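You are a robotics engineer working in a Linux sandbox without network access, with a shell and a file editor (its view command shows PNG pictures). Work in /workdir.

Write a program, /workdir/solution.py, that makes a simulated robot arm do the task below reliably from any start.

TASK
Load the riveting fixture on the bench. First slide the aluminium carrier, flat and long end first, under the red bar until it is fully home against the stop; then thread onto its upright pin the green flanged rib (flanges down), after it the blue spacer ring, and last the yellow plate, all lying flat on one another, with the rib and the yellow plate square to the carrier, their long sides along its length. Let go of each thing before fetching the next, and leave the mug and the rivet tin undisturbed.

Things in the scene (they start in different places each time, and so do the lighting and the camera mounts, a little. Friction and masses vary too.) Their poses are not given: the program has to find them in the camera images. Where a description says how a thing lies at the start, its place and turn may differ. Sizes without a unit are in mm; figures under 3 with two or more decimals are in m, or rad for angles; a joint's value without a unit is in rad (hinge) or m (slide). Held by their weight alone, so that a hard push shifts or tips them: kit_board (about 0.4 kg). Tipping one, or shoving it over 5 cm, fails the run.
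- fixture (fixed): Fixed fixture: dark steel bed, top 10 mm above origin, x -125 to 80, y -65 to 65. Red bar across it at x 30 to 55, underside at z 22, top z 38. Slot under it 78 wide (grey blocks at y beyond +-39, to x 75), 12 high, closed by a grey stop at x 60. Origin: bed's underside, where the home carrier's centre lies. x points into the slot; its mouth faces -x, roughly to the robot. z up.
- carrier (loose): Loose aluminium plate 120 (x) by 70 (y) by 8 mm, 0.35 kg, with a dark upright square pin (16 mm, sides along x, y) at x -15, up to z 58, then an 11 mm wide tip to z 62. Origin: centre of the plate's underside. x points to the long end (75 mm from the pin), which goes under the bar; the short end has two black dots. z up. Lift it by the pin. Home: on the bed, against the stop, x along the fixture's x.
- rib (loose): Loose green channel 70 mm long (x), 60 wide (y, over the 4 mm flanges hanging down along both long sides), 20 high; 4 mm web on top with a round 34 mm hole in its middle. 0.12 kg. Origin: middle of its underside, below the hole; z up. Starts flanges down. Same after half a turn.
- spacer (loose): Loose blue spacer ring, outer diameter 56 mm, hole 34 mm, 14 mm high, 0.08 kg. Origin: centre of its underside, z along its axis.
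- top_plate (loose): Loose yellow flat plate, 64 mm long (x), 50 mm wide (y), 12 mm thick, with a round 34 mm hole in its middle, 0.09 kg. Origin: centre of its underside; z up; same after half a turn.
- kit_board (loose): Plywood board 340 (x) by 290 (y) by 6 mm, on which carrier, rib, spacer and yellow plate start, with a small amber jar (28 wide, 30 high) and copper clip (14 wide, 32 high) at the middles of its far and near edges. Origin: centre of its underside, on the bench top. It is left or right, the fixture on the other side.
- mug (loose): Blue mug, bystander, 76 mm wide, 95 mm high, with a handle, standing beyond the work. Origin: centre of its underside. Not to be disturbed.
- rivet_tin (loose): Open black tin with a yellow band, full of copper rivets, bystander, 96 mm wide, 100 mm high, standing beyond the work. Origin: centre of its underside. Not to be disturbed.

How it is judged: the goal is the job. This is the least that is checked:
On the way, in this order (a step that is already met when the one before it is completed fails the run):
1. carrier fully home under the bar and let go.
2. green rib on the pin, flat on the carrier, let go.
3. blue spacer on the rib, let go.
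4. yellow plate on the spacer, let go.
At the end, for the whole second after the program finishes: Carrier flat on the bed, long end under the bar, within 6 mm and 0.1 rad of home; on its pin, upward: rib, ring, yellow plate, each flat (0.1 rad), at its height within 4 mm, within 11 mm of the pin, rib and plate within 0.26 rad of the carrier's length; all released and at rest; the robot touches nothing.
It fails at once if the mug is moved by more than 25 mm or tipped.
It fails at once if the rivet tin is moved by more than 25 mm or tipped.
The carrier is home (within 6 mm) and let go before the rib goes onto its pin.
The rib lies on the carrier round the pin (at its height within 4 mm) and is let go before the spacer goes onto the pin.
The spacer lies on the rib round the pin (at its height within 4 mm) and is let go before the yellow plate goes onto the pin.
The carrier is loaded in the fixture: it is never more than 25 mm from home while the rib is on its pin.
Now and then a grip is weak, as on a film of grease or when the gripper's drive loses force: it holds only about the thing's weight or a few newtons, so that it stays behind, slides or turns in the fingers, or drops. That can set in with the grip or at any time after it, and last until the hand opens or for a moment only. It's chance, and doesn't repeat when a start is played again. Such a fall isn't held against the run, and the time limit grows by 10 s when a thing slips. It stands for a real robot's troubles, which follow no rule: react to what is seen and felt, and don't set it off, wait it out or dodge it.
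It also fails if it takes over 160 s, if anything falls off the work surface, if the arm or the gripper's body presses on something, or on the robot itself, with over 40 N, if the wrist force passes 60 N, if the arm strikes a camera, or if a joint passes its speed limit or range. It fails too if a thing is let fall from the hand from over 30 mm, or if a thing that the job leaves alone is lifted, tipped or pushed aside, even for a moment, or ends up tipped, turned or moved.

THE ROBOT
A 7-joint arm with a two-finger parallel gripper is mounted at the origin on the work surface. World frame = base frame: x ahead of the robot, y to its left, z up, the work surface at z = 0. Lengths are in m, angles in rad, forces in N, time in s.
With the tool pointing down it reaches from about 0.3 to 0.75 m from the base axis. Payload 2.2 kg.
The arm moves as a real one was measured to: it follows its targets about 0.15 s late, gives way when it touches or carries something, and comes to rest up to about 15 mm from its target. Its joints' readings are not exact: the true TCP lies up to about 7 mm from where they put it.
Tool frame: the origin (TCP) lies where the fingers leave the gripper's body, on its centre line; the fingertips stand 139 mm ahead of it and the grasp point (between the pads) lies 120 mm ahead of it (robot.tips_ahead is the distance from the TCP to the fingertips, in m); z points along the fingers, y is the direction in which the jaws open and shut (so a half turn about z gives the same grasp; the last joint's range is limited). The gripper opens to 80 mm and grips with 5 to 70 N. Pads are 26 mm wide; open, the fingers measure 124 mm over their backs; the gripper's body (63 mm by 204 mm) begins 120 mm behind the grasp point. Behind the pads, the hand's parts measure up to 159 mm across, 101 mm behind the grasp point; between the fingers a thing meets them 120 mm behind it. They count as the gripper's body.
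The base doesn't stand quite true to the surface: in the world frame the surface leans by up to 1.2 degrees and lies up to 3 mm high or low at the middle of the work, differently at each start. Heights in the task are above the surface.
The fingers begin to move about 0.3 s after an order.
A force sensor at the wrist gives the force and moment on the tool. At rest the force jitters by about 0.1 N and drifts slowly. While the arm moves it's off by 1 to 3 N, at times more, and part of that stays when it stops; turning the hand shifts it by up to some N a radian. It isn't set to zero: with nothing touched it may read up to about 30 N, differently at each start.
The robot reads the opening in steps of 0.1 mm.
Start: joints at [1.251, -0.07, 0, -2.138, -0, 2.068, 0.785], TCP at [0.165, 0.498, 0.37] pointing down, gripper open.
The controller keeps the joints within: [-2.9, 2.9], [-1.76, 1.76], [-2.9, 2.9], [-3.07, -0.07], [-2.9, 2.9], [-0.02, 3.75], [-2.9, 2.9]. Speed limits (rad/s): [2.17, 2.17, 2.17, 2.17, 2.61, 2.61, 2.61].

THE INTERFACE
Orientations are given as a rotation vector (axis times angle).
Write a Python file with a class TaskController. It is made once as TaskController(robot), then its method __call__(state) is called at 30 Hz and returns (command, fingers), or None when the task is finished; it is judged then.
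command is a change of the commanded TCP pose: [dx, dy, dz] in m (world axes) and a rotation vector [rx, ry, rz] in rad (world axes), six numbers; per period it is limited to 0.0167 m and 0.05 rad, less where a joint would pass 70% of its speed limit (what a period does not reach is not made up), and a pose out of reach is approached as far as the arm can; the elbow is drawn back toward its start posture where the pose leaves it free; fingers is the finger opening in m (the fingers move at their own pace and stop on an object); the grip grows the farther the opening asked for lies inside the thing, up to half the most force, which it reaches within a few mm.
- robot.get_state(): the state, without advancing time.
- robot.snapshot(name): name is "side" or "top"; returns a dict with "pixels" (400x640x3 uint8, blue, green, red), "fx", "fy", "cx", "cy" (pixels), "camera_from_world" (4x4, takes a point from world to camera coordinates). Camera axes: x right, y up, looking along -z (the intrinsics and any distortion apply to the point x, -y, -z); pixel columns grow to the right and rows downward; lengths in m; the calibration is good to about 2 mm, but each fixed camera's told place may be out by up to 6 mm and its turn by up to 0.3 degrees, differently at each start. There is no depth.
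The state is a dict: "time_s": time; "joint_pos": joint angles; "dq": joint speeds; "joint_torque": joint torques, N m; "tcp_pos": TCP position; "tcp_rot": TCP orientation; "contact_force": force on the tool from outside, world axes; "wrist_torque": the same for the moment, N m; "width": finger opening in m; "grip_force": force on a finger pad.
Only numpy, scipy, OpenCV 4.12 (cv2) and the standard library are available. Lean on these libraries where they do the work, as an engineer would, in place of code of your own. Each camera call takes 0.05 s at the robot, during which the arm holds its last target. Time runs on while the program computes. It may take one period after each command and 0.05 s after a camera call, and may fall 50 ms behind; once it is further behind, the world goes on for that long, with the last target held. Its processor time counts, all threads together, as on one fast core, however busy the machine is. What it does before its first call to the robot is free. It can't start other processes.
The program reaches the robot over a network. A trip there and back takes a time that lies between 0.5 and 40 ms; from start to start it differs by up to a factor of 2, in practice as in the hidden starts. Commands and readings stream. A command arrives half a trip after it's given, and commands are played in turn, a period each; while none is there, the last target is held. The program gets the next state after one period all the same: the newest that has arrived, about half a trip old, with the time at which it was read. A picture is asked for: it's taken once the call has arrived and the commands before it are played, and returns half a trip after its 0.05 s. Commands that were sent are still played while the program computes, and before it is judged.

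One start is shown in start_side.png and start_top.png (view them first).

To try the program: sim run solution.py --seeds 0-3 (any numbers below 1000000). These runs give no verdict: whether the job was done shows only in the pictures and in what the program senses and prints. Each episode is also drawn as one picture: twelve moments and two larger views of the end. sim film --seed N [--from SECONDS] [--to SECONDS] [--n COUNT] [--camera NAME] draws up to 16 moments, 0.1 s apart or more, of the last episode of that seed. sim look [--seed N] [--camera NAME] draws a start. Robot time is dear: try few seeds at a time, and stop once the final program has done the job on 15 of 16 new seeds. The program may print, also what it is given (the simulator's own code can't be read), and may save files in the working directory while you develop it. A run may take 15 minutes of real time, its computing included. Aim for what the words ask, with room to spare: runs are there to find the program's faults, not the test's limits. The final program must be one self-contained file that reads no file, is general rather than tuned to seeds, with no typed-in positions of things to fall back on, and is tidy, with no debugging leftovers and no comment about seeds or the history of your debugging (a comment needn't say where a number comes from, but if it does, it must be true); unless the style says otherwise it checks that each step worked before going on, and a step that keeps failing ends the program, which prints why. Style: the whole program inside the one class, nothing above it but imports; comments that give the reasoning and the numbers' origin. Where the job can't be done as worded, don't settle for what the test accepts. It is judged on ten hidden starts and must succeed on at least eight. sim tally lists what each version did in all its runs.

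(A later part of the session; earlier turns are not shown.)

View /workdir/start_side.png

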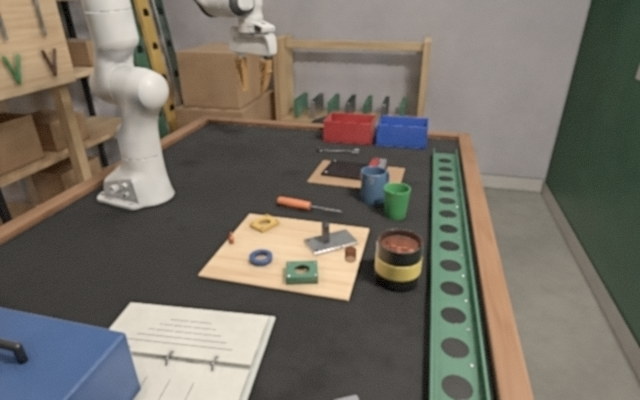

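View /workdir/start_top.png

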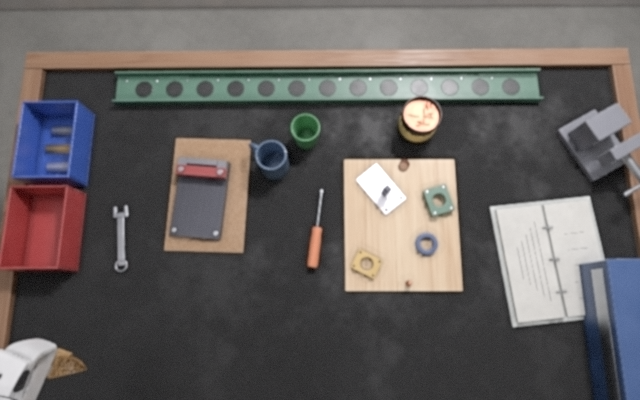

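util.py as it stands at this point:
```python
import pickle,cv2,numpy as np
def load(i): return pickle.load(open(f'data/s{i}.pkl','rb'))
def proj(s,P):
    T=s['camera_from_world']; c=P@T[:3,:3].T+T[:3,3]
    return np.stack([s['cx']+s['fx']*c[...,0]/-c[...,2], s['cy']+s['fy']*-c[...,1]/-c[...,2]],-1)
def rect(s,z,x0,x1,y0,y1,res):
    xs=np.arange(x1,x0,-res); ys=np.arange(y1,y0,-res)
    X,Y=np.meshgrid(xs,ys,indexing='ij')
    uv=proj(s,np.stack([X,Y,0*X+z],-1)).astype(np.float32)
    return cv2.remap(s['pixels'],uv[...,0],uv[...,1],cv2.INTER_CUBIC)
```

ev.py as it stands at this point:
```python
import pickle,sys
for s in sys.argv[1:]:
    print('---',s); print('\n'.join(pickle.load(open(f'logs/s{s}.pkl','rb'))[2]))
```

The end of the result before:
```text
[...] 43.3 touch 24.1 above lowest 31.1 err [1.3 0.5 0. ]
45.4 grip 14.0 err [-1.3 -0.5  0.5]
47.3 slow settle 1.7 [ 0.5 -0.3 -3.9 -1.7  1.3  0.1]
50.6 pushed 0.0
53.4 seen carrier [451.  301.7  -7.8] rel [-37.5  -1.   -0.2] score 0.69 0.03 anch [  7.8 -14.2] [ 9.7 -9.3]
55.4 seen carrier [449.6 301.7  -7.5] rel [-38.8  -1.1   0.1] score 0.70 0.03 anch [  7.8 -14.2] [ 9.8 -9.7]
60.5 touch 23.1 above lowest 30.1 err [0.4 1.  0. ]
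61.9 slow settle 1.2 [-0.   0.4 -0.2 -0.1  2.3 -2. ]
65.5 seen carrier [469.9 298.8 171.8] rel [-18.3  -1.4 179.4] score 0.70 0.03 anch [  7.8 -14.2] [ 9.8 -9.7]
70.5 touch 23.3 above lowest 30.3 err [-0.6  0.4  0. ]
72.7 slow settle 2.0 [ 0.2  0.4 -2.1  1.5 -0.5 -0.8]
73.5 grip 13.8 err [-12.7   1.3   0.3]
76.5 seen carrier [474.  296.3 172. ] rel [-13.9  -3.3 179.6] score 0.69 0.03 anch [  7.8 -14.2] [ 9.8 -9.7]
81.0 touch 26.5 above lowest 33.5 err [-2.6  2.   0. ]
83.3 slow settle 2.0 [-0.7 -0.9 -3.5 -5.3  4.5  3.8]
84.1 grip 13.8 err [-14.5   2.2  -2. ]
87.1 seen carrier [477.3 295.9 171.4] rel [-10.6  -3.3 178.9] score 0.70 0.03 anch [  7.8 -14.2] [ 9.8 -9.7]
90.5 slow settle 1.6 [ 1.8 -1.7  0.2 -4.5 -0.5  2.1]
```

View /workdir/pics/film_25_0.png

```bash
cd /workdir; cat > shots.py <<'E'
from util import *; import sys
rows=[]
for s in sys.argv[1:]:
    L,S,E=pickle.load(open(f'logs/s{s}.pkl','rb')); f=S[-1][2]['fixture']; T=[]
    for t,sh,_,_ in (S[2:8] if len(S)<=8 else S[-6:]):
        u,v=np.meshgrid(np.linspace(-.14,.09,322),np.linspace(.09,-.09,252)); c,sn=np.cos(f[2]),np.sin(f[2])
        uv=proj(sh,np.stack([f[0]+c*u-sn*v,f[1]+sn*u+c*v,0*u+.018],-1)).astype(np.float32)
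        im=cv2.remap(sh['pixels'],uv[...,0],uv[...,1],cv2.INTER_CUBIC); cv2.putText(im,f'{s}: {t:.0f}s',(4,18),0,.6,(0,255,255),2); T.append(im)
    T+=[T[0]*0]*(6-len(T)); rows.append(np.hstack(T))
cv2.imwrite('pics/shots.png',np.vstack(rows))
E
python3 shots.py 0 1; cat > tr.py <<'E'
import pickle,sys,numpy as np
np.set_printoptions(precision=1,suppress=True,linewidth=220)
L=pickle.load(open(f'logs/s{sys.argv[1]}.pkl','rb'))[0]
for r in L[(L[:,0]>float(sys.argv[2]))&(L[:,0]<float(sys.argv[3]))][::int(sys.argv[4])]:
    print('%.2f'%r[0],'goal',r[1:4]*1e3,'tip-goal',(r[5:8]-r[1:4])*1e3,'rot',r[8:11]*1e3,'F',r[11:14]-L[0,11:14],'w %.1f gf %.1f'%(r[14]*1e3,r[15]),'trim',r[17:23]*1e3)
E
python3 tr.py 0 26.4 33.5 4;  python3 tr.py 0 38 49.5 4
```

View /workdir/pics/shots.png

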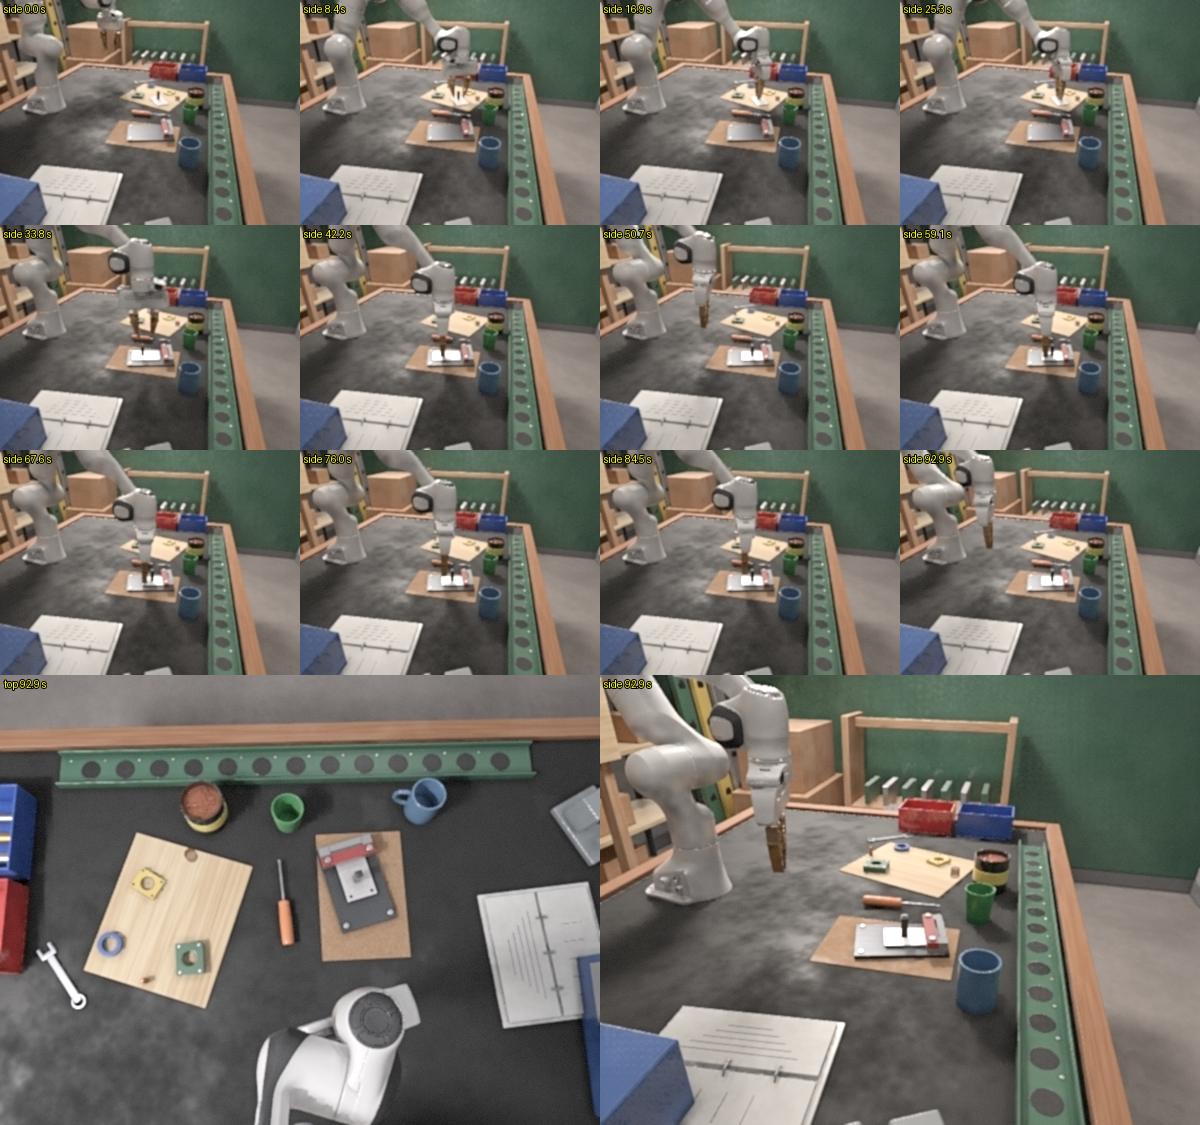

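```text
26.42 goal [558.4 228.2  29.1] tip-goal [-1.5 -1.4  0.1] rot [ 6.  -7.  -2.8] F [ 0.6 -0.5 -0. ] w 44.0 gf 0.0 trim [-8.6 -0.1  5.   5.3 10.8 11.1]
26.55 goal [558.4 228.2  29.1] tip-goal [-1.9 -1.5  0.5] rot [ 6.  -6.9 -3. ] F [ 0.5 -0.5 -0.2] w 44.0 gf 0.0 trim [-7.8  0.5  4.8  7.7  8.1 10. ]
26.68 goal [558.4 228.2  29.1] tip-goal [-2.1 -1.5  0.7] rot [ 6.  -6.8 -3. ] F [ 0.4 -0.4 -0.1] w 44.0 gf 0.0 trim [-7.6  0.6  4.8  8.3  7.4  9.7]
26.82 goal [558.4 228.2  29.1] tip-goal [-2.1 -1.5  0.7] rot [ 6.  -6.8 -3. ] F [ 0.5 -0.5 -0.1] w 44.0 gf 0.0 trim [-7.6  0.6  4.8  8.3  7.4  9.7]
26.95 goal [558.4 228.2  29.1] tip-goal [-2.1 -1.5  0.7] rot [ 6.  -6.8 -3. ] F [ 0.4 -0.6 -0.1] w 44.0 gf 0.0 trim [-7.6  0.6  4.8  8.3  7.4  9.7]
27.08 goal [558.4 228.2  29.1] tip-goal [-2.1 -1.5  0.7] rot [ 6.  -6.8 -3. ] F [ 0.4 -0.6 -0.1] w 34.8 gf 0.0 trim [-7.6  0.6  4.8  8.3  7.4  9.7]
27.22 goal [558.4 228.2  29.1] tip-goal [-2.1 -1.5  0.7] rot [ 6.  -6.8 -3. ] F [ 0.4 -0.5 -0.1] w 21.6 gf 0.0 trim [-7.6  0.6  4.8  8.3  7.4  9.7]
27.35 goal [558.4 228.2  29.1] tip-goal [-2.1 -1.5  0.7] rot [ 5.9 -6.9 -2.9] F [ 0.7 -0.6 -0.3] w 13.9 gf 35.0 trim [-7.6  0.6  4.8  8.3  7.4  9.7]
27.48 goal [558.4 228.2  34.4] tip-goal [-2.1 -1.5 -4.7] rot [ 5.9 -6.9 -2.9] F [ 0.7 -0.7 -0. ] w 13.9 gf 35.0 trim [-7.   1.1  4.5 10.1  5.3  8.8]
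27.62 goal [558.4 228.2  51.9] tip-goal [ -2.   -1.5 -22. ] rot [ 5.8 -6.7 -2.9] F [ 0.6 -0.3 -3.7] w 13.9 gf 35.0 trim [-6.8  1.2  4.5 10.7  4.6  8.5]
27.75 goal [558.4 228.2  69.3] tip-goal [ -0.4  -0.7 -35.8] rot [ 3.1 -1.2 -2.2] F [-0.1 -0.5 -5.3] w 13.9 gf 35.0 trim [-6.8  1.2  4.5 10.7  4.6  8.5]
27.88 goal [558.2 227.9  74.7] tip-goal [  3.6   1.1 -24.8] rot [-2.4 13.  -1.1] F [ 1.  -0.4 -4.8] w 13.9 gf 35.0 trim [-7.1  1.1  5.  10.4  5.9  8.3]
28.02 goal [555.5 221.3  74.7] tip-goal [ 6.1  7.6 -4.5] rot [-4.  16.5 22.1] F [ 1.4  0.1 -2.2] w 13.9 gf 35.0 trim [-8.6  0.8  6.9  9.  12.3  7.6]
28.15 goal [549.9 206.7  74.7] tip-goal [ 8.6 20.8  3. ] rot [-2.1 11.2 66.7] F [ 1.3  0.7 -3.3] w 13.9 gf 35.0 trim [-8.9  0.8  7.   8.7 13.9  7.6]
28.28 goal [542.6 185.5  74.7] tip-goal [10.  34.4 -1.1] rot [  3.6  -1.1 111.1] F [ 0.   1.4 -4. ] w 13.9 gf 35.0 trim [-8.9  0.8  7.   8.7 13.9  7.6]
28.42 goal [534.7 158.8  74.7] tip-goal [11.3 41.8 -5. ] rot [ 11.2 -15.7 151.7] F [-0.6  0.4 -3.6] w 13.9 gf 35.0 trim [-8.9  0.8  7.   8.7 13.9  7.6]
28.55 goal [527.5 127.8  74.7] tip-goal [10.6 45.9 -4.5] rot [ 16.3 -27.8 185.8] F [ 0.2 -0.1 -4.8] w 13.9 gf 35.0 trim [-8.9  0.8  7.   8.7 13.9  7.6]
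28.68 goal [522.   93.8  74.7] tip-goal [ 5.8 49.1 -2.5] rot [ 19.5 -39.4 211.5] F [ 1.1  0.5 -3.4] w 13.9 gf 35.0 trim [-8.9  0.8  7.   8.7 13.9  7.6]
28.82 goal [519.   58.   74.7] tip-goal [-0.1 51.6 -1.2] rot [ 19.2 -44.8 229. ] F [-0.2 -1.2 -4.5] w 13.9 gf 35.0 trim [-8.9  0.8  7.   8.7 13.9  7.6]
28.95 goal [518.7  21.6  74.7] tip-goal [-6.2 52.1 -0.8] rot [ 17.  -45.9 238.7] F [-0.1  1.7 -3.5] w 13.9 gf 35.0 trim [-8.9  0.8  7.   8.7 13.9  7.6]
29.08 goal [521.3 -14.2  74.7] tip-goal [-12.2  50.9  -0.3] rot [ 14.1 -45.7 240.5] F [-0.1  0.7 -3.4] w 13.9 gf 35.0 trim [-8.9  0.8  7.   8.7 13.9  7.6]
29.22 goal [526.2 -48.2  74.7] tip-goal [-17.8  48.4   0.6] rot [ 11.1 -44.6 234. ] F [ 0.3 -1.4 -3.6] w 13.9 gf 35.0 trim [-8.9  0.8  7.   8.7 13.9  7.6]
29.35 goal [533.  -79.1  74.7] tip-goal [-24.2  44.6   1.1] rot [  7.5 -40.6 219.4] F [-0.5  0.3 -3. ] w 13.9 gf 35.0 trim [-8.9  0.8  7.   8.7 13.9  7.6]
29.48 goal [ 540.4 -105.8   74.7] tip-goal [-30.1  39.6   3.8] rot [  4.3 -33.3 196.5] F [-0.8  0.8 -4.4] w 13.9 gf 35.0 trim [-8.9  0.8  7.   8.7 13.9  7.6]
29.62 goal [ 547.5 -127.1   74.7] tip-goal [-30.   32.8   6.7] rot [  2.9 -21.1 165.4] F [-1.8  1.7 -4.8] w 13.9 gf 35.0 trim [-8.9  0.8  7.   8.7 13.9  7.6]
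29.75 goal [ 552.9 -141.6   74.7] tip-goal [-26.2  23.4   6.3] rot [  3.8 -12.3 126.2] F [-1.1  1.1 -3.1] w 13.9 gf 35.0 trim [-8.9  0.8  7.   8.7 13.9  7.6]
29.88 goal [ 555.5 -148.3   74.7] tip-goal [-20.   11.    4.2] rot [ 6.3 -6.6 79.4] F [-0.1 -0.5 -4.4] w 13.9 gf 35.0 trim [-8.4  0.6  6.6  9.3 13.2  9.6]
30.02 goal [ 555.6 -148.6   74.7] tip-goal [-13.5  -1.1   2.2] rot [ 9.1 -3.7 33.9] F [-0.3 -0.7 -4.4] w 13.9 gf 35.0 trim [-6.4  1.   5.5 12.5 11.4 17.6]
30.15 goal [ 555.6 -148.6   74.7] tip-goal [-10.   -4.6   0.8] rot [ 8.6 -4.3  8.7] F [-0.9 -0.6 -3.6] w 13.9 gf 35.0 trim [-4.4  2.6  4.9 16.2  9.8 23.7]
30.28 goal [ 555.6 -148.6   74.7] tip-goal [-7.8 -1.8 -0.2] rot [ 5.2 -4.5 -5.2] F [-0.3  0.3 -3.9] w 13.9 gf 35.0 trim [-2.4  3.8  4.9 18.8  8.  23.5]
30.42 goal [ 555.6 -148.6   74.7] tip-goal [-5.8  1.  -0.3] rot [  2.   -3.1 -11.7] F [-0.3  0.2 -4. ] w 13.9 gf 35.0 trim [-0.4  3.8  5.  20.1  6.5 19.5]
30.55 goal [ 555.6 -148.6   74.7] tip-goal [-4.1  1.5  0.1] rot [  0.1  -1.2 -11.7] F [-0.7 -0.1 -3.9] w 13.9 gf 35.0 trim [ 1.5  3.2  5.1 20.4  5.8 14.7]
30.68 goal [ 555.6 -148.6   74.7] tip-goal [-2.3  0.6  0.5] rot [-0.9  0.4 -9.8] F [-0.9  0.  -3.5] w 13.9 gf 35.0 trim [ 2.7  2.8  4.9 20.1  5.7 10.5]
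30.82 goal [ 555.6 -148.6   74.7] tip-goal [-0.7 -0.1  0.4] rot [-1.7  1.2 -8.7] F [-0.7  0.  -3.5] w 13.9 gf 35.0 trim [ 3.2  2.7  4.8 19.6  6.1  6.9]
30.95 goal [ 555.6 -148.6   69.7] tip-goal [ 0.5 -0.2  4.9] rot [-2.4  1.1 -8.7] F [-0.9 -0.  -3.3] w 13.9 gf 35.0 trim [ 3.1  2.8  4.7 18.7  6.6  3.5]
31.08 goal [ 555.6 -148.6   56.7] tip-goal [ 0.7  0.1 17.1] rot [-3.4  0.1 -9.1] F [-0.5 -0.1 -3. ] w 13.9 gf 35.0 trim [ 3.   2.9  4.8 18.2  6.8  1.7]
31.22 goal [ 555.6 -148.6   50.9] tip-goal [-1.9  1.1 16.7] rot [ -6.4 -10.2  -9.4] F [ 0.1  0.1 -2.8] w 13.9 gf 35.0 trim [ 3.3  2.7  3.8 17.   5.1 -0.2]
31.35 goal [ 555.6 -148.6   47.5] tip-goal [-7.4  2.5  7.6] rot [-11.6 -30.4  -9.4] F [-1.1  0.1 -4.3] w 13.9 gf 35.0 trim [ 5.1  1.9  1.9 13.1 -2.4 -3.9]
31.48 goal [ 555.6 -148.6   44.2] tip-goal [-7.5  2.3  2.4] rot [-11.5 -32.6  -9.3] F [-1.4  0.1 -3.7] w 13.9 gf 35.0 trim [  7.1   0.9   2.1   8.3 -10.4  -7.7]
31.62 goal [ 555.6 -148.6   40.9] tip-goal [-4.6  1.3  2.3] rot [ -8.8 -24.   -9.2] F [-1.   0.  -3.7] w 13.9 gf 35.0 trim [  9.    0.3   2.9   4.4 -18.4 -11.3]
31.75 goal [ 555.6 -148.6   37.5] tip-goal [-1.8  0.5  4.1] rot [ -6.3 -15.5  -9.2] F [-0.9  0.5 -3.5] w 13.9 gf 35.0 trim [ 10.1  -0.1   3.2   1.5 -25.6 -15. ]
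31.88 goal [ 555.6 -148.6   34.2] tip-goal [0.7 0.  5.4] rot [-4.2 -8.2 -9.5] F [-0.8  0.3 -3.8] w 13.9 gf 35.0 trim [ 10.2  -0.1   2.9  -0.5 -30.  -18.8]
32.02 goal [ 555.6 -148.6   30.9] tip-goal [ 2.4 -0.4  5.5] rot [-2.8 -3.3 -8. ] F [-0.7  0.4 -3.3] w 13.9 gf 35.0 trim [  9.5  -0.1   2.3  -1.8 -31.9 -22.3]
32.15 goal [ 555.6 -148.6   28.4] tip-goal [ 3.8 -0.6  4.6] rot [-1.5  1.  -4.8] F [-1.7  0.3  1.2] w 13.9 gf 35.0 trim [  8.6   0.1   2.   -2.6 -32.4 -24.7]
32.28 goal [ 555.6 -148.6   32.5] tip-goal [ 5.  -0.6  0. ] rot [-0.5  6.2 -1.4] F [-1.2  0.7  2.3] w 13.9 gf 35.0 trim [  8.6   0.1   2.   -2.8 -31.  -25.5]
32.42 goal [ 555.6 -148.6   32.5] tip-goal [ 5.2 -0.5 -0.1] rot [-0.5  7.2  1.2] F [-1.2  0.6  2.5] w 13.9 gf 35.0 trim [  8.6   0.1   2.   -2.8 -31.  -25.5]
32.55 goal [ 555.6 -148.6   32.5] tip-goal [ 5.2 -0.5 -0.1] rot [-0.8  7.5  2.7] F [-1.   0.3  1.8] w 13.9 gf 35.0 trim [  8.6   0.1   2.   -2.8 -31.  -25.5]
32.68 goal [ 555.6 -148.6   32.5] tip-goal [ 5.2 -0.5 -0.1] rot [-1.4  7.8  3.8] F [-0.6 -0.   0.3] w 17.3 gf 0.0 trim [  8.6   0.1   2.   -2.8 -31.  -25.5]
32.82 goal [ 555.6 -148.6   32.5] tip-goal [ 5.3 -0.4 -0.1] rot [-2.3  8.   4.4] F [-0.8  0.1  0.6] w 29.6 gf 0.0 trim [  8.6   0.1   2.   -2.8 -31.  -25.5]
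32.95 goal [ 555.6 -148.6   32.5] tip-goal [ 5.3 -0.2 -0.2] rot [-3.1  8.1  4.8] F [-0.9  0.1  0.1] w 41.8 gf 0.0 trim [  8.6   0.1   2.   -2.8 -31.  -25.5]
33.08 goal [ 555.6 -148.6   32.5] tip-goal [ 5.3 -0.1 -0.2] rot [-3.7  8.3  5.2] F [-0.9  0.2  0.3] w 43.9 gf 0.0 trim [  8.6   0.1   2.   -2.8 -31.  -25.5]
33.22 goal [ 555.6 -148.6   38.7] tip-goal [ 5.4  0.  -6.4] rot [-4.3  8.4  5.5] F [-0.7  0.3  0.5] w 44.0 gf 0.0 trim [  7.1   0.1   2.1  -4.1 -28.5 -23.9]
33.35 goal [ 555.6 -148.6   60.9] tip-goal [  5.4   0.1 -28.5] rot [-4.7  8.7  5.7] F [-0.7  0.  -0.1] w 44.0 gf 0.0 trim [  6.6   0.1   2.1  -4.5 -27.7 -23.4]
33.48 goal [ 555.6 -148.6   89.6] tip-goal [  9.1  -0.7 -49.8] rot [-2.  21.1  5.7] F [-0.8  1.3 -1.5] w 44.0 gf 0.0 trim [  6.6   0.1   2.1  -4.5 -27.7 -23.4]
38.03 goal [ 559.9 -146.8   68. ] tip-goal [ 1.4  0.8 -2.9] rot [-4.6 -1.1  4.1] F [ 0.4 -0.2  0.1] w 40.0 gf 0.0 trim [  3.7  -3.5   2.7 -25.8 -14.4 -13.3]
38.17 goal [ 559.9 -146.8   68. ] tip-goal [ 2.3 -0.2 -2.1] rot [0.4 1.6 0.9] F [ 0.7 -0.6  0.1] w 40.0 gf 0.0 trim [  2.9  -3.5   3.7 -26.4 -14.  -12.6]
38.30 goal [ 559.9 -146.8   68. ] tip-goal [ 2.8 -0.9 -0.7] rot [ 3.1  3.3 -0.1] F [ 1.2 -0.5 -0.1] w 40.0 gf 0.0 trim [  1.9  -3.3   4.2 -25.5 -13.  -12.5]
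38.43 goal [ 559.9 -146.8   68. ] tip-goal [ 3.2 -1.4  0.4] rot [4.7 5.  0.1] F [ 1.1 -1.   0.3] w 40.0 gf 0.0 trim [  0.6  -2.8   4.2 -23.8 -11.2 -12.5]
38.57 goal [ 559.9 -146.8   68. ] tip-goal [ 3.3 -1.7  0.8] rot [5.7 5.3 0.1] F [ 1.1 -0.5  0.2] w 40.0 gf 0.0 trim [ -0.7  -2.1   3.9 -21.6  -9.1 -12.5]
38.70 goal [ 559.9 -146.8   68. ] tip-goal [ 3.2 -1.9  0.7] rot [6.3 5.1 0.1] F [ 1.1 -0.5 -0.1] w 40.0 gf 0.0 trim [ -2.   -1.4   3.6 -19.2  -7.1 -12.4]
38.83 goal [ 559.9 -146.8   68. ] tip-goal [ 2.9 -1.9  0.4] rot [6.7 4.3 0. ] F [ 0.9 -0.4  0.2] w 40.0 gf 0.0 trim [ -3.2  -0.7   3.4 -16.6  -5.2 -12.4]
38.97 goal [ 559.9 -146.8   68. ] tip-goal [ 1.9 -1.7 -0.3] rot [ 6.7  2.4 -0.1] F [ 1.2 -0.2 -0. ] w 40.0 gf 0.0 trim [ -4.1   0.    3.4 -13.9  -3.9 -12.4]
39.10 goal [ 559.9 -146.8   66.6] tip-goal [ 1.  -1.5  0.6] rot [ 6.8  0.9 -0.1] F [ 0.8 -0.1  0.1] w 40.0 gf 0.0 trim [ -4.7   0.7   3.6 -11.2  -3.4 -12.4]
39.23 goal [ 559.9 -146.8   61.3] tip-goal [ 0.3 -1.5  5.9] rot [ 7.1  0.3 -0.2] F [0.7 0.  0.1] w 40.0 gf 0.0 trim [ -4.9   1.3   3.8  -8.4  -3.2 -12.5]
39.37 goal [ 559.9 -146.8   54. ] tip-goal [-1.6 -1.1 11.8] rot [ 6.5 -3.2 -0.2] F [ 0.7 -0.2  0.3] w 40.0 gf 0.0 trim [ -4.6   1.8   3.2  -5.7  -3.8 -12.6]
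39.50 goal [ 559.9 -146.8   46.7] tip-goal [-6.  -0.1 15.7] rot [  4.8 -11.3  -0.2] F [ 0.1 -0.4  0.1] w 40.0 gf 0.0 trim [ -3.1   2.    1.3  -3.5  -7.  -12.7]
39.63 goal [ 559.9 -146.8   41.4] tip-goal [-8.3  0.7 14.8] rot [  3.8 -13.8  -0.3] F [ 1.3 -0.1  0.9] w 40.0 gf 0.0 trim [ -1.1   1.8  -0.7  -1.8 -12.4 -12.8]
39.77 goal [ 559.9 -146.8   39.2] tip-goal [-7.2  0.7  7.9] rot [  3.3 -10.3  -0.1] F [ 0.6 -0.9  0. ] w 40.0 gf 0.0 trim [  0.9   1.5  -2.6  -0.4 -17.2 -12.9]
39.90 goal [ 559.9 -146.8   35.8] tip-goal [-5.3  0.3  3. ] rot [ 2.3 -5.   2. ] F [ 1.3 -0.4 -0.1] w 40.0 gf 0.0 trim [  2.9   1.3  -3.1   0.7 -20.  -12.5]
40.03 goal [ 559.9 -146.8   32.5] tip-goal [-3.6  0.1  2.1] rot [1.6 0.3 4.4] F [ 0.7 -0.1 -0.5] w 40.0 gf 0.0 trim [  4.6   1.3  -2.3   1.4 -20.6 -11. ]
40.17 goal [ 559.9 -146.8   29.2] tip-goal [-2.4  0.2  3.3] rot [1.  4.  5.6] F [ 0.8 -0.3  0.1] w 40.0 gf 0.0 trim [  5.8   1.2  -1.7   1.9 -19.5  -8.9]
40.30 goal [ 559.9 -146.8   25.8] tip-goal [-1.9  0.6  4.6] rot [0.8 5.2 5.7] F [ 0.5 -0.1  0.1] w 40.0 gf 0.0 trim [  6.6   1.   -1.7   2.2 -17.6  -6.6]
40.43 goal [ 559.9 -146.8   22.5] tip-goal [-1.4  0.7  5.4] rot [0.5 4.4 5.3] F [ 0.7 -0.3  0.2] w 40.0 gf 0.0 trim [  7.2   0.8  -2.1   2.5 -15.6  -4.4]
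40.57 goal [ 559.9 -146.8   19.2] tip-goal [-0.7  0.6  5.3] rot [0.1 2.6 5.3] F [ 0.9 -0.4  0.1] w 40.0 gf 0.0 trim [  7.6   0.5  -2.6   2.6 -14.3  -2.3]
40.70 goal [ 559.9 -146.8   19.2] tip-goal [0.8 0.1 4.8] rot [0.6 3.7 5.4] F [ 0.1 -0.4  4. ] w 40.0 gf 1.6 trim [  7.6   0.5  -2.6   2.7 -13.1  -0.2]
40.83 goal [ 559.9 -146.8   29. ] tip-goal [ 1.4 -0.1 -5.2] rot [1.  4.  5.2] F [-0.7  0.1  5.8] w 40.0 gf 2.8 trim [  7.1   0.5   1.6   3.1 -11.6   1.9]
40.97 goal [ 559.9 -146.8   29.7] tip-goal [ 4.1 -0.8 -4. ] rot [2.5 8.6 5.1] F [ 0.8 -0.8 -0.2] w 40.0 gf 0.0 trim [ 6.   0.7  1.9  3.8 -9.1  4. ]
41.10 goal [ 559.9 -146.8   29.7] tip-goal [ 7.5 -1.8 -1.5] rot [ 4.3 14.6  5.3] F [ 0.9 -0.6  0.6] w 40.0 gf 0.0 trim [ 4.   1.3  2.8  5.2 -4.   6.1]
41.23 goal [ 559.9 -146.8   29.7] tip-goal [ 7.7 -2.  -1.4] rot [ 4.6 15.   4.9] F [ 0.9 -0.6  0.1] w 40.0 gf 0.0 trim [2.  2.1 3.3 7.  2.1 8.1]
41.37 goal [ 559.9 -146.8   29.7] tip-goal [ 7.7 -1.9 -1.4] rot [ 4.8 14.9  3.3] F [ 0.9 -0.5 -0.2] w 40.0 gf 0.0 trim [0.  2.9 3.8 8.9 8.  9.7]
41.50 goal [ 559.9 -146.8   29.7] tip-goal [ 7.3 -1.5 -1.5] rot [ 4.3 13.2  1.4] F [ 0.8 -0.3 -0.3] w 40.0 gf 0.0 trim [-2.   3.6  4.4 10.8 13.7 10.5]
41.63 goal [ 559.9 -146.8   29.7] tip-goal [ 5.6 -0.9 -1.5] rot [2.8 7.8 0. ] F [ 0.8 -0.4 -0.2] w 40.0 gf 0.0 trim [-4.   4.   5.  12.2 17.7 10.7]
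41.77 goal [ 559.9 -146.8   29.7] tip-goal [ 3.9 -0.4 -0.8] rot [ 1.3  2.5 -0.7] F [ 0.6 -0.2  0.1] w 40.0 gf 0.0 trim [-5.8  4.2  5.5 12.9 19.5 10.5]
41.90 goal [ 559.9 -146.8   29.7] tip-goal [ 2.6 -0.3  0.1] rot [ 0.1 -1.5 -0.9] F [ 0.9 -0.7  0.2] w 40.0 gf 0.0 trim [-7.   4.4  5.5 13.1 19.4 10.2]
42.03 goal [ 559.9 -146.8   29.7] tip-goal [ 1.8 -0.4  0.6] rot [-0.6 -3.7 -0.8] F [ 0.9 -0.7 -0.1] w 40.0 gf 0.0 trim [-7.8  4.5  5.4 13.  18.2  9.8]
42.17 goal [ 559.9 -146.8   29.7] tip-goal [ 1.3 -0.4  0.5] rot [-1.1 -4.6 -0.5] F [ 1.1 -0.8 -0.1] w 40.0 gf 0.0 trim [-8.4  4.7  5.1 12.6 16.5  9.6]
42.30 goal [ 559.9 -146.8   29.7] tip-goal [ 0.  -0.1  0. ] rot [-1.7 -6.4 -0.3] F [ 1.2 -0.9 -0.1] w 40.0 gf 0.0 trim [-8.6  4.7  5.  12.2 14.9  9.5]
42.43 goal [ 559.9 -146.8   29.7] tip-goal [-1.1  0.3 -0.1] rot [-2.1 -7.6 -0.1] F [ 0.8 -0.7 -0. ] w 40.0 gf 0.0 trim [-8.6  4.7  5.  12.2 14.9  9.5]
42.57 goal [ 559.9 -146.8   29.7] tip-goal [-1.7  0.5  0.2] rot [-2.  -7.8 -0. ] F [ 0.6 -0.8  0.1] w 40.0 gf 0.0 trim [-8.6  4.7  5.  12.2 14.9  9.5]
42.70 goal [ 559.9 -146.8   29.7] tip-goal [-1.7  0.5  0.4] rot [-2.  -7.6 -0. ] F [ 1.  -0.7  0.1] w 36.7 gf 0.0 trim [-8.6  4.7  5.  12.2 14.9  9.5]
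42.83 goal [ 559.9 -146.8   29.7] tip-goal [-1.7  0.4  0.3] rot [-2.  -7.7  0. ] F [ 1.  -0.7  0.1] w 24.2 gf 0.0 trim [-8.6  4.7  5.  12.2 14.9  9.5]
42.97 goal [ 559.9 -146.8   29.7] tip-goal [-1.8  0.4  0.4] rot [-2.2 -7.6  0. ] F [ 1.5 -0.6 -0.9] w 13.9 gf 35.0 trim [-8.6  4.7  5.  12.2 14.9  9.5]
43.10 goal [ 559.5 -147.5   29. ] tip-goal [-1.4  1.1  1.1] rot [-1.9 -7.6  4. ] F [ 1.2 -0.9 -0.5] w 13.9 gf 35.0 trim [-8.3  4.7  5.  11.8 13.4  9.5]
43.23 goal [ 558.8 -148.9   27.7] tip-goal [-0.7  2.4  2.4] rot [-1.7 -7.7 11.4] F [ 1.3 -0.5  0.1] w 13.9 gf 35.0 trim [-7.6  4.5  5.  11.  10.3  9.5]
43.37 goal [ 558.8 -148.9   27.7] tip-goal [-1.   1.9  2.4] rot [-1.7 -7.9  4.7] F [1.1 0.5 1.4] w 13.9 gf 35.0 trim [-7.1  3.9  5.  10.4  7.1 11.2]
43.50 goal [ 558.8 -148.9   27.7] tip-goal [-1.2  1.4  2.4] rot [-1.9 -8.  -0. ] F [1.1 0.5 1.5] w 13.9 gf 35.0 trim [-6.6  3.2  5.   9.6  4.  11.8]
43.63 goal [ 558.8 -148.9   27.7] tip-goal [-1.4  1.1  2.4] rot [-2.1 -8.  -2.5] F [1.1 0.3 1.3] w 13.9 gf 35.0 trim [-6.1  2.7  5.   8.8  0.8 11.1]
43.77 goal [ 558.8 -148.9   27.7] tip-goal [-1.6  0.7  2.4] rot [-2.1 -8.1 -3.4] F [1.  0.3 1.4] w 13.9 gf 35.0 trim [-5.5  2.4  5.   8.  -2.5  9.8]
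43.90 goal [ 558.8 -148.9   27.7] tip-goal [-1.7  0.4  2.4] rot [-2.2 -8.1 -3.1] F [1.  0.4 1.1] w 13.9 gf 35.0 trim [-4.8  2.2  5.   7.1 -5.7  8.5]
44.03 goal [ 558.8 -148.9   27.7] tip-goal [-1.8  0.3  2.4] rot [-2.3 -8.1 -2.4] F [1.1 0.  1. ] w 13.9 gf 35.0 trim [-4.1  2.1  5.   6.2 -8.9  7.4]
44.17 goal [ 558.8 -148.9   27.7] tip-goal [-1.8  0.2  2.4] rot [-2.5 -8.  -2. ] F [1.3 0.2 0.8] w 13.9 gf 35.0 trim [ -3.4   2.    5.    5.2 -12.2   6.6]
44.30 goal [ 558.8 -148.9   27.7] tip-goal [-1.8  0.2  2.4] rot [-2.6 -7.9 -1.7] F [0.9 0.1 1. ] w 13.9 gf 35.0 trim [ -2.7   1.9   5.    4.2 -15.4   5.8]
44.43 goal [ 558.8 -148.9   27.7] tip-goal [-1.8  0.2  2.4] rot [-2.4 -6.7 -1.6] F [0.7 0.3 1.1] w 13.9 gf 35.0 trim [ -2.    1.8   5.    3.2 -18.2   5.2]
44.57 goal [ 558.8 -148.9   27.7] tip-goal [-1.7  0.2  2.3] rot [-2.  -5.3 -1.6] F [0.4 0.3 1.1] w 13.9 gf 35.0 trim [ -1.3   1.7   5.    2.3 -20.6   4.5]
44.70 goal [ 558.8 -148.9   27.7] tip-goal [-1.6  0.1  2.3] rot [-1.6 -3.6 -1.5] F [0.2 0.2 1.1] w 13.9 gf 35.0 trim [ -0.6   1.7   5.    1.6 -22.3   3.9]
44.83 goal [ 558.8 -148.9   27.7] tip-goal [-1.3 -0.1  2.3] rot [-1.  -2.1 -1.3] F [ 0.1 -0.   1. ] w 13.9 gf 35.0 trim [ -0.1   1.7   5.    1.1 -23.3   3.4]
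44.97 goal [ 558.8 -148.9   27.7] tip-goal [-1.1 -0.3  2.3] rot [-0.6 -1.1 -1.3] F [ 0.1 -0.2  0.7] w 13.9 gf 35.0 trim [  0.4   1.8   5.    0.8 -23.9   2.9]
45.10 goal [ 558.8 -148.9   27.7] tip-goal [-1.  -0.3  2.3] rot [-0.3 -0.7 -1.4] F [ 0.1 -0.3  0.6] w 13.9 gf 35.0 trim [  0.8   1.9   5.    0.6 -24.2   2.3]
45.23 goal [ 559.6 -148.7   27.7] tip-goal [-1.6 -0.5  2.3] rot [-0.2 -0.2 -1.2] F [-0.2 -0.7  0.3] w 13.8 gf 30.9 trim [  1.1   2.    5.    0.6 -24.4   1.8]
45.37 goal [ 562.8 -147.8   27.7] tip-goal [-4.7 -1.4  2.3] rot [-0.1  0.2 -1.1] F [ 0.1 -0.8 -0.3] w 13.8 gf 30.8 trim [  1.4   2.1   5.    0.5 -24.4   1.4]
45.50 goal [ 566.  -146.9   27.7] tip-goal [-7.3 -1.6  2.4] rot [ 0.2  1.5 -2.3] F [ 0.4 -1.4 -2.7] w 13.8 gf 30.8 trim [  2.4   2.3   5.    0.5 -24.    0.7]
45.63 goal [ 569.2 -146.    27.7] tip-goal [-9.5 -0.4  2.6] rot [ 0.1  3.2 -5.4] F [ 0.7 -0.6 -2.9] w 13.8 gf 30.8 trim [  4.2   2.3   5.    0.6 -23.   -1. ]
45.77 goal [ 572.4 -145.2   27.7] tip-goal [-10.6   0.8   3.1] rot [ 0.2  5.8 -9. ] F [ 0.1 -0.1 -3.6] w 13.7 gf 35.0 trim [  6.2   1.7   5.    0.6 -21.1  -4. ]
45.90 goal [ 575.7 -144.3   27.7] tip-goal [-8.9  0.9  3.2] rot [  0.7  10.  -11.9] F [ 0.6 -0.8 -4. ] w 13.7 gf 35.0 trim [  8.2   0.9   5.    0.8 -17.8  -8.4]
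46.03 goal [ 578.9 -143.4   27.7] tip-goal [-4.9 -0.5  3.2] rot [  1.9  16.5 -13.5] F [ 0.8 -0.7 -3. ] w 13.7 gf 35.0 trim [  9.2   0.4   5.    1.3 -12.3 -13.6]
46.17 goal [ 582.1 -142.5   27.7] tip-goal [-0.6 -2.1  3.4] rot [  3.3  23.5 -14.2] F [ 0.3 -0.6 -1.6] w 13.7 gf 35.0 trim [  8.4   0.5   5.    2.4  -4.5 -19.2]
46.30 goal [ 585.3 -141.7   27.7] tip-goal [ 1.7 -2.5  3.4] rot [  3.5  25.1 -12. ] F [ 0.4 -0.8 -1.7] w 13.7 gf 35.0 trim [  6.5   1.1   5.    3.9   3.5 -24.4]
46.43 goal [ 588.5 -140.8   27.7] tip-goal [ 1.2 -2.2  3.2] rot [ 2.4 19.4 -7. ] F [ 0.6 -0.3 -2.3] w 13.7 gf 35.0 trim [  4.5   1.6   5.    5.   11.5 -28. ]
46.57 goal [ 591.7 -139.9   27.7] tip-goal [-0.5 -2.   3. ] rot [ 1.  12.2 -1.8] F [ 0.6 -0.7 -1.9] w 13.7 gf 35.0 trim [  2.8   2.    5.    5.6  17.4 -29.5]
46.70 goal [ 594.9 -139.    27.7] tip-goal [-2.  -1.6  3.1] rot [-0.3  6.4  2. ] F [ 0.2 -0.5 -2. ] w 13.7 gf 35.0 trim [  1.8   2.3   5.    5.7  20.8 -29.2]
46.83 goal [ 598.2 -138.2   27.7] tip-goal [-3.  -1.1  3.1] rot [-1.1  2.9  3.9] F [ 0.2 -0.7 -1.7] w 13.7 gf 35.0 trim [  1.3   2.4   5.    5.3  22.4 -27.9]
46.97 goal [ 601.4 -137.3   27.7] tip-goal [-4.  -0.8  3.1] rot [-1.7 -0.1  4.1] F [-1.8 -1.3 -0.1] w 13.7 gf 35.0 trim [  1.    2.3   5.    4.8  23.  -26.2]
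47.10 goal [ 604.6 -136.4   27.7] tip-goal [-7.1 -1.8  3.5] rot [-2.4 -6.6  3.8] F [-2.5 -1.5 -0.3] w 13.7 gf 35.0 trim [  1.1   2.3   5.    4.6  22.8 -25.8]
47.23 goal [ 607.8 -135.5   27.7] tip-goal [-10.   -2.8   3.9] rot [ -2.9 -12.2   3.5] F [-4.1 -2.3  0.1] w 13.7 gf 35.0 trim [  1.1   2.3   5.    4.6  22.8 -25.8]
47.37 goal [ 611.  -134.7   27.7] tip-goal [-12.9  -3.8   4.3] rot [ -3.4 -17.9   3.3] F [-5.7 -3.4  1.3] w 13.7 gf 35.0 trim [  1.1   2.3   5.    4.6  22.8 -25.8]
47.50 goal [ 614.2 -133.8   27.7] tip-goal [-15.9  -4.7   4.7] rot [ -3.9 -24.    2.9] F [-7.6 -4.1  1.7] w 13.7 gf 35.1 trim [  1.1   2.3   5.    4.6  22.8 -25.8]
47.63 goal [ 617.5 -132.9   27.7] tip-goal [-19.   -5.6   5.2] rot [ -4.5 -30.2   2.8] F [-9.4 -4.8  2.3] w 13.7 gf 35.1 trim [  1.1   2.3   5.    4.6  22.8 -25.8]
47.77 goal [ 620.7 -132.    27.7] tip-goal [-22.   -6.4   5.6] rot [ -5.1 -36.6   3.2] F [-11.   -5.4   3.3] w 13.7 gf 35.1 trim [  1.1   2.3   5.    4.6  22.8 -25.8]
47.90 goal [ 623.9 -131.2   27.7] tip-goal [-25.1  -7.3   6. ] rot [ -5.6 -43.1   3.8] F [-12.2  -5.9   4. ] w 13.8 gf 35.1 trim [  1.1   2.3   5.    4.6  22.8 -25.8]
48.03 goal [ 598.9 -138.4   34. ] tip-goal [0.  0.  0.1] rot [ -5.2 -49.8   4. ] F [-13.8  -6.4   5.1] w 13.8 gf 35.1 trim [  1.1   2.3   5.    4.6  22.8 -25.8]
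48.17 goal [ 598.9 -138.4   34. ] tip-goal [-0.4 -0.5  0.3] rot [ -4.3 -55.4   4.7] F [-7.3 -2.6  2.6] w 13.7 gf 35.1 trim [  1.1   2.3   5.    4.6  22.8 -25.8]
48.30 goal [ 598.9 -138.4   34. ] tip-goal [-0.7 -0.8  0.4] rot [ -3.7 -53.7   5.2] F [-2.2 -1.3  0. ] w 13.7 gf 35.1 trim [  1.1   2.3   5.    4.6  22.8 -25.8]
48.43 goal [ 598.9 -138.4   34. ] tip-goal [-0.7 -0.8  0.3] rot [ -3.6 -53.2   5.2] F [-2.2 -1.3 -0.2] w 13.7 gf 35.0 trim [  1.1   2.3   5.    4.6  22.8 -25.8]
48.57 goal [ 598.9 -138.4   34. ] tip-goal [-0.7 -0.8  0.3] rot [ -3.6 -53.1   5.2] F [-2.2 -1.3  0.1] w 13.7 gf 35.0 trim [  1.1   2.3   5.    4.6  22.8 -25.8]
48.70 goal [ 598.9 -138.4   34. ] tip-goal [-0.6 -0.8  0.3] rot [ -3.5 -52.6   5.2] F [ 0.2 -0.8 -0.7] w 17.2 gf 0.1 trim [  1.1   2.3   5.    4.6  22.8 -25.8]
48.83 goal [ 598.9 -138.4   34. ] tip-goal [ 2.3 -1.1  1.1] rot [ -1.5 -43.4   4.6] F [ 0.7 -0.5  0.2] w 29.4 gf 0.0 trim [  1.1   2.3   5.    4.6  22.8 -25.8]
48.97 goal [ 598.9 -138.4   34. ] tip-goal [ 2.8 -1.2  1.2] rot [ -1.2 -42.2   4.6] F [ 0.8 -0.4  0.1] w 35.5 gf 0.0 trim [  1.1   2.3   5.    4.6  22.8 -25.8]
49.10 goal [ 598.9 -138.4   34.7] tip-goal [ 2.8 -1.2  0.5] rot [ -1.2 -42.1   4.6] F [ 0.8 -0.3  0.1] w 35.9 gf 0.0 trim [  0.9   2.4   4.9   4.5  20.8 -25.3]
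49.23 goal [ 598.9 -138.4   49.6] tip-goal [  2.8  -1.2 -14.4] rot [ -1.2 -42.1   4.6] F [ 0.7 -0.2  0.1] w 36.0 gf 0.0 trim [  0.    2.8   4.5   4.1  14.8 -23.9]
49.37 goal [ 598.9 -138.4   75.9] tip-goal [  4.2  -1.5 -37.9] rot [ -0.1 -37.2   4.6] F [ 0.5 -0.2 -1. ] w 36.0 gf 0.0 trim [  0.    2.8   4.5   4.1  14.8 -23.9]
```

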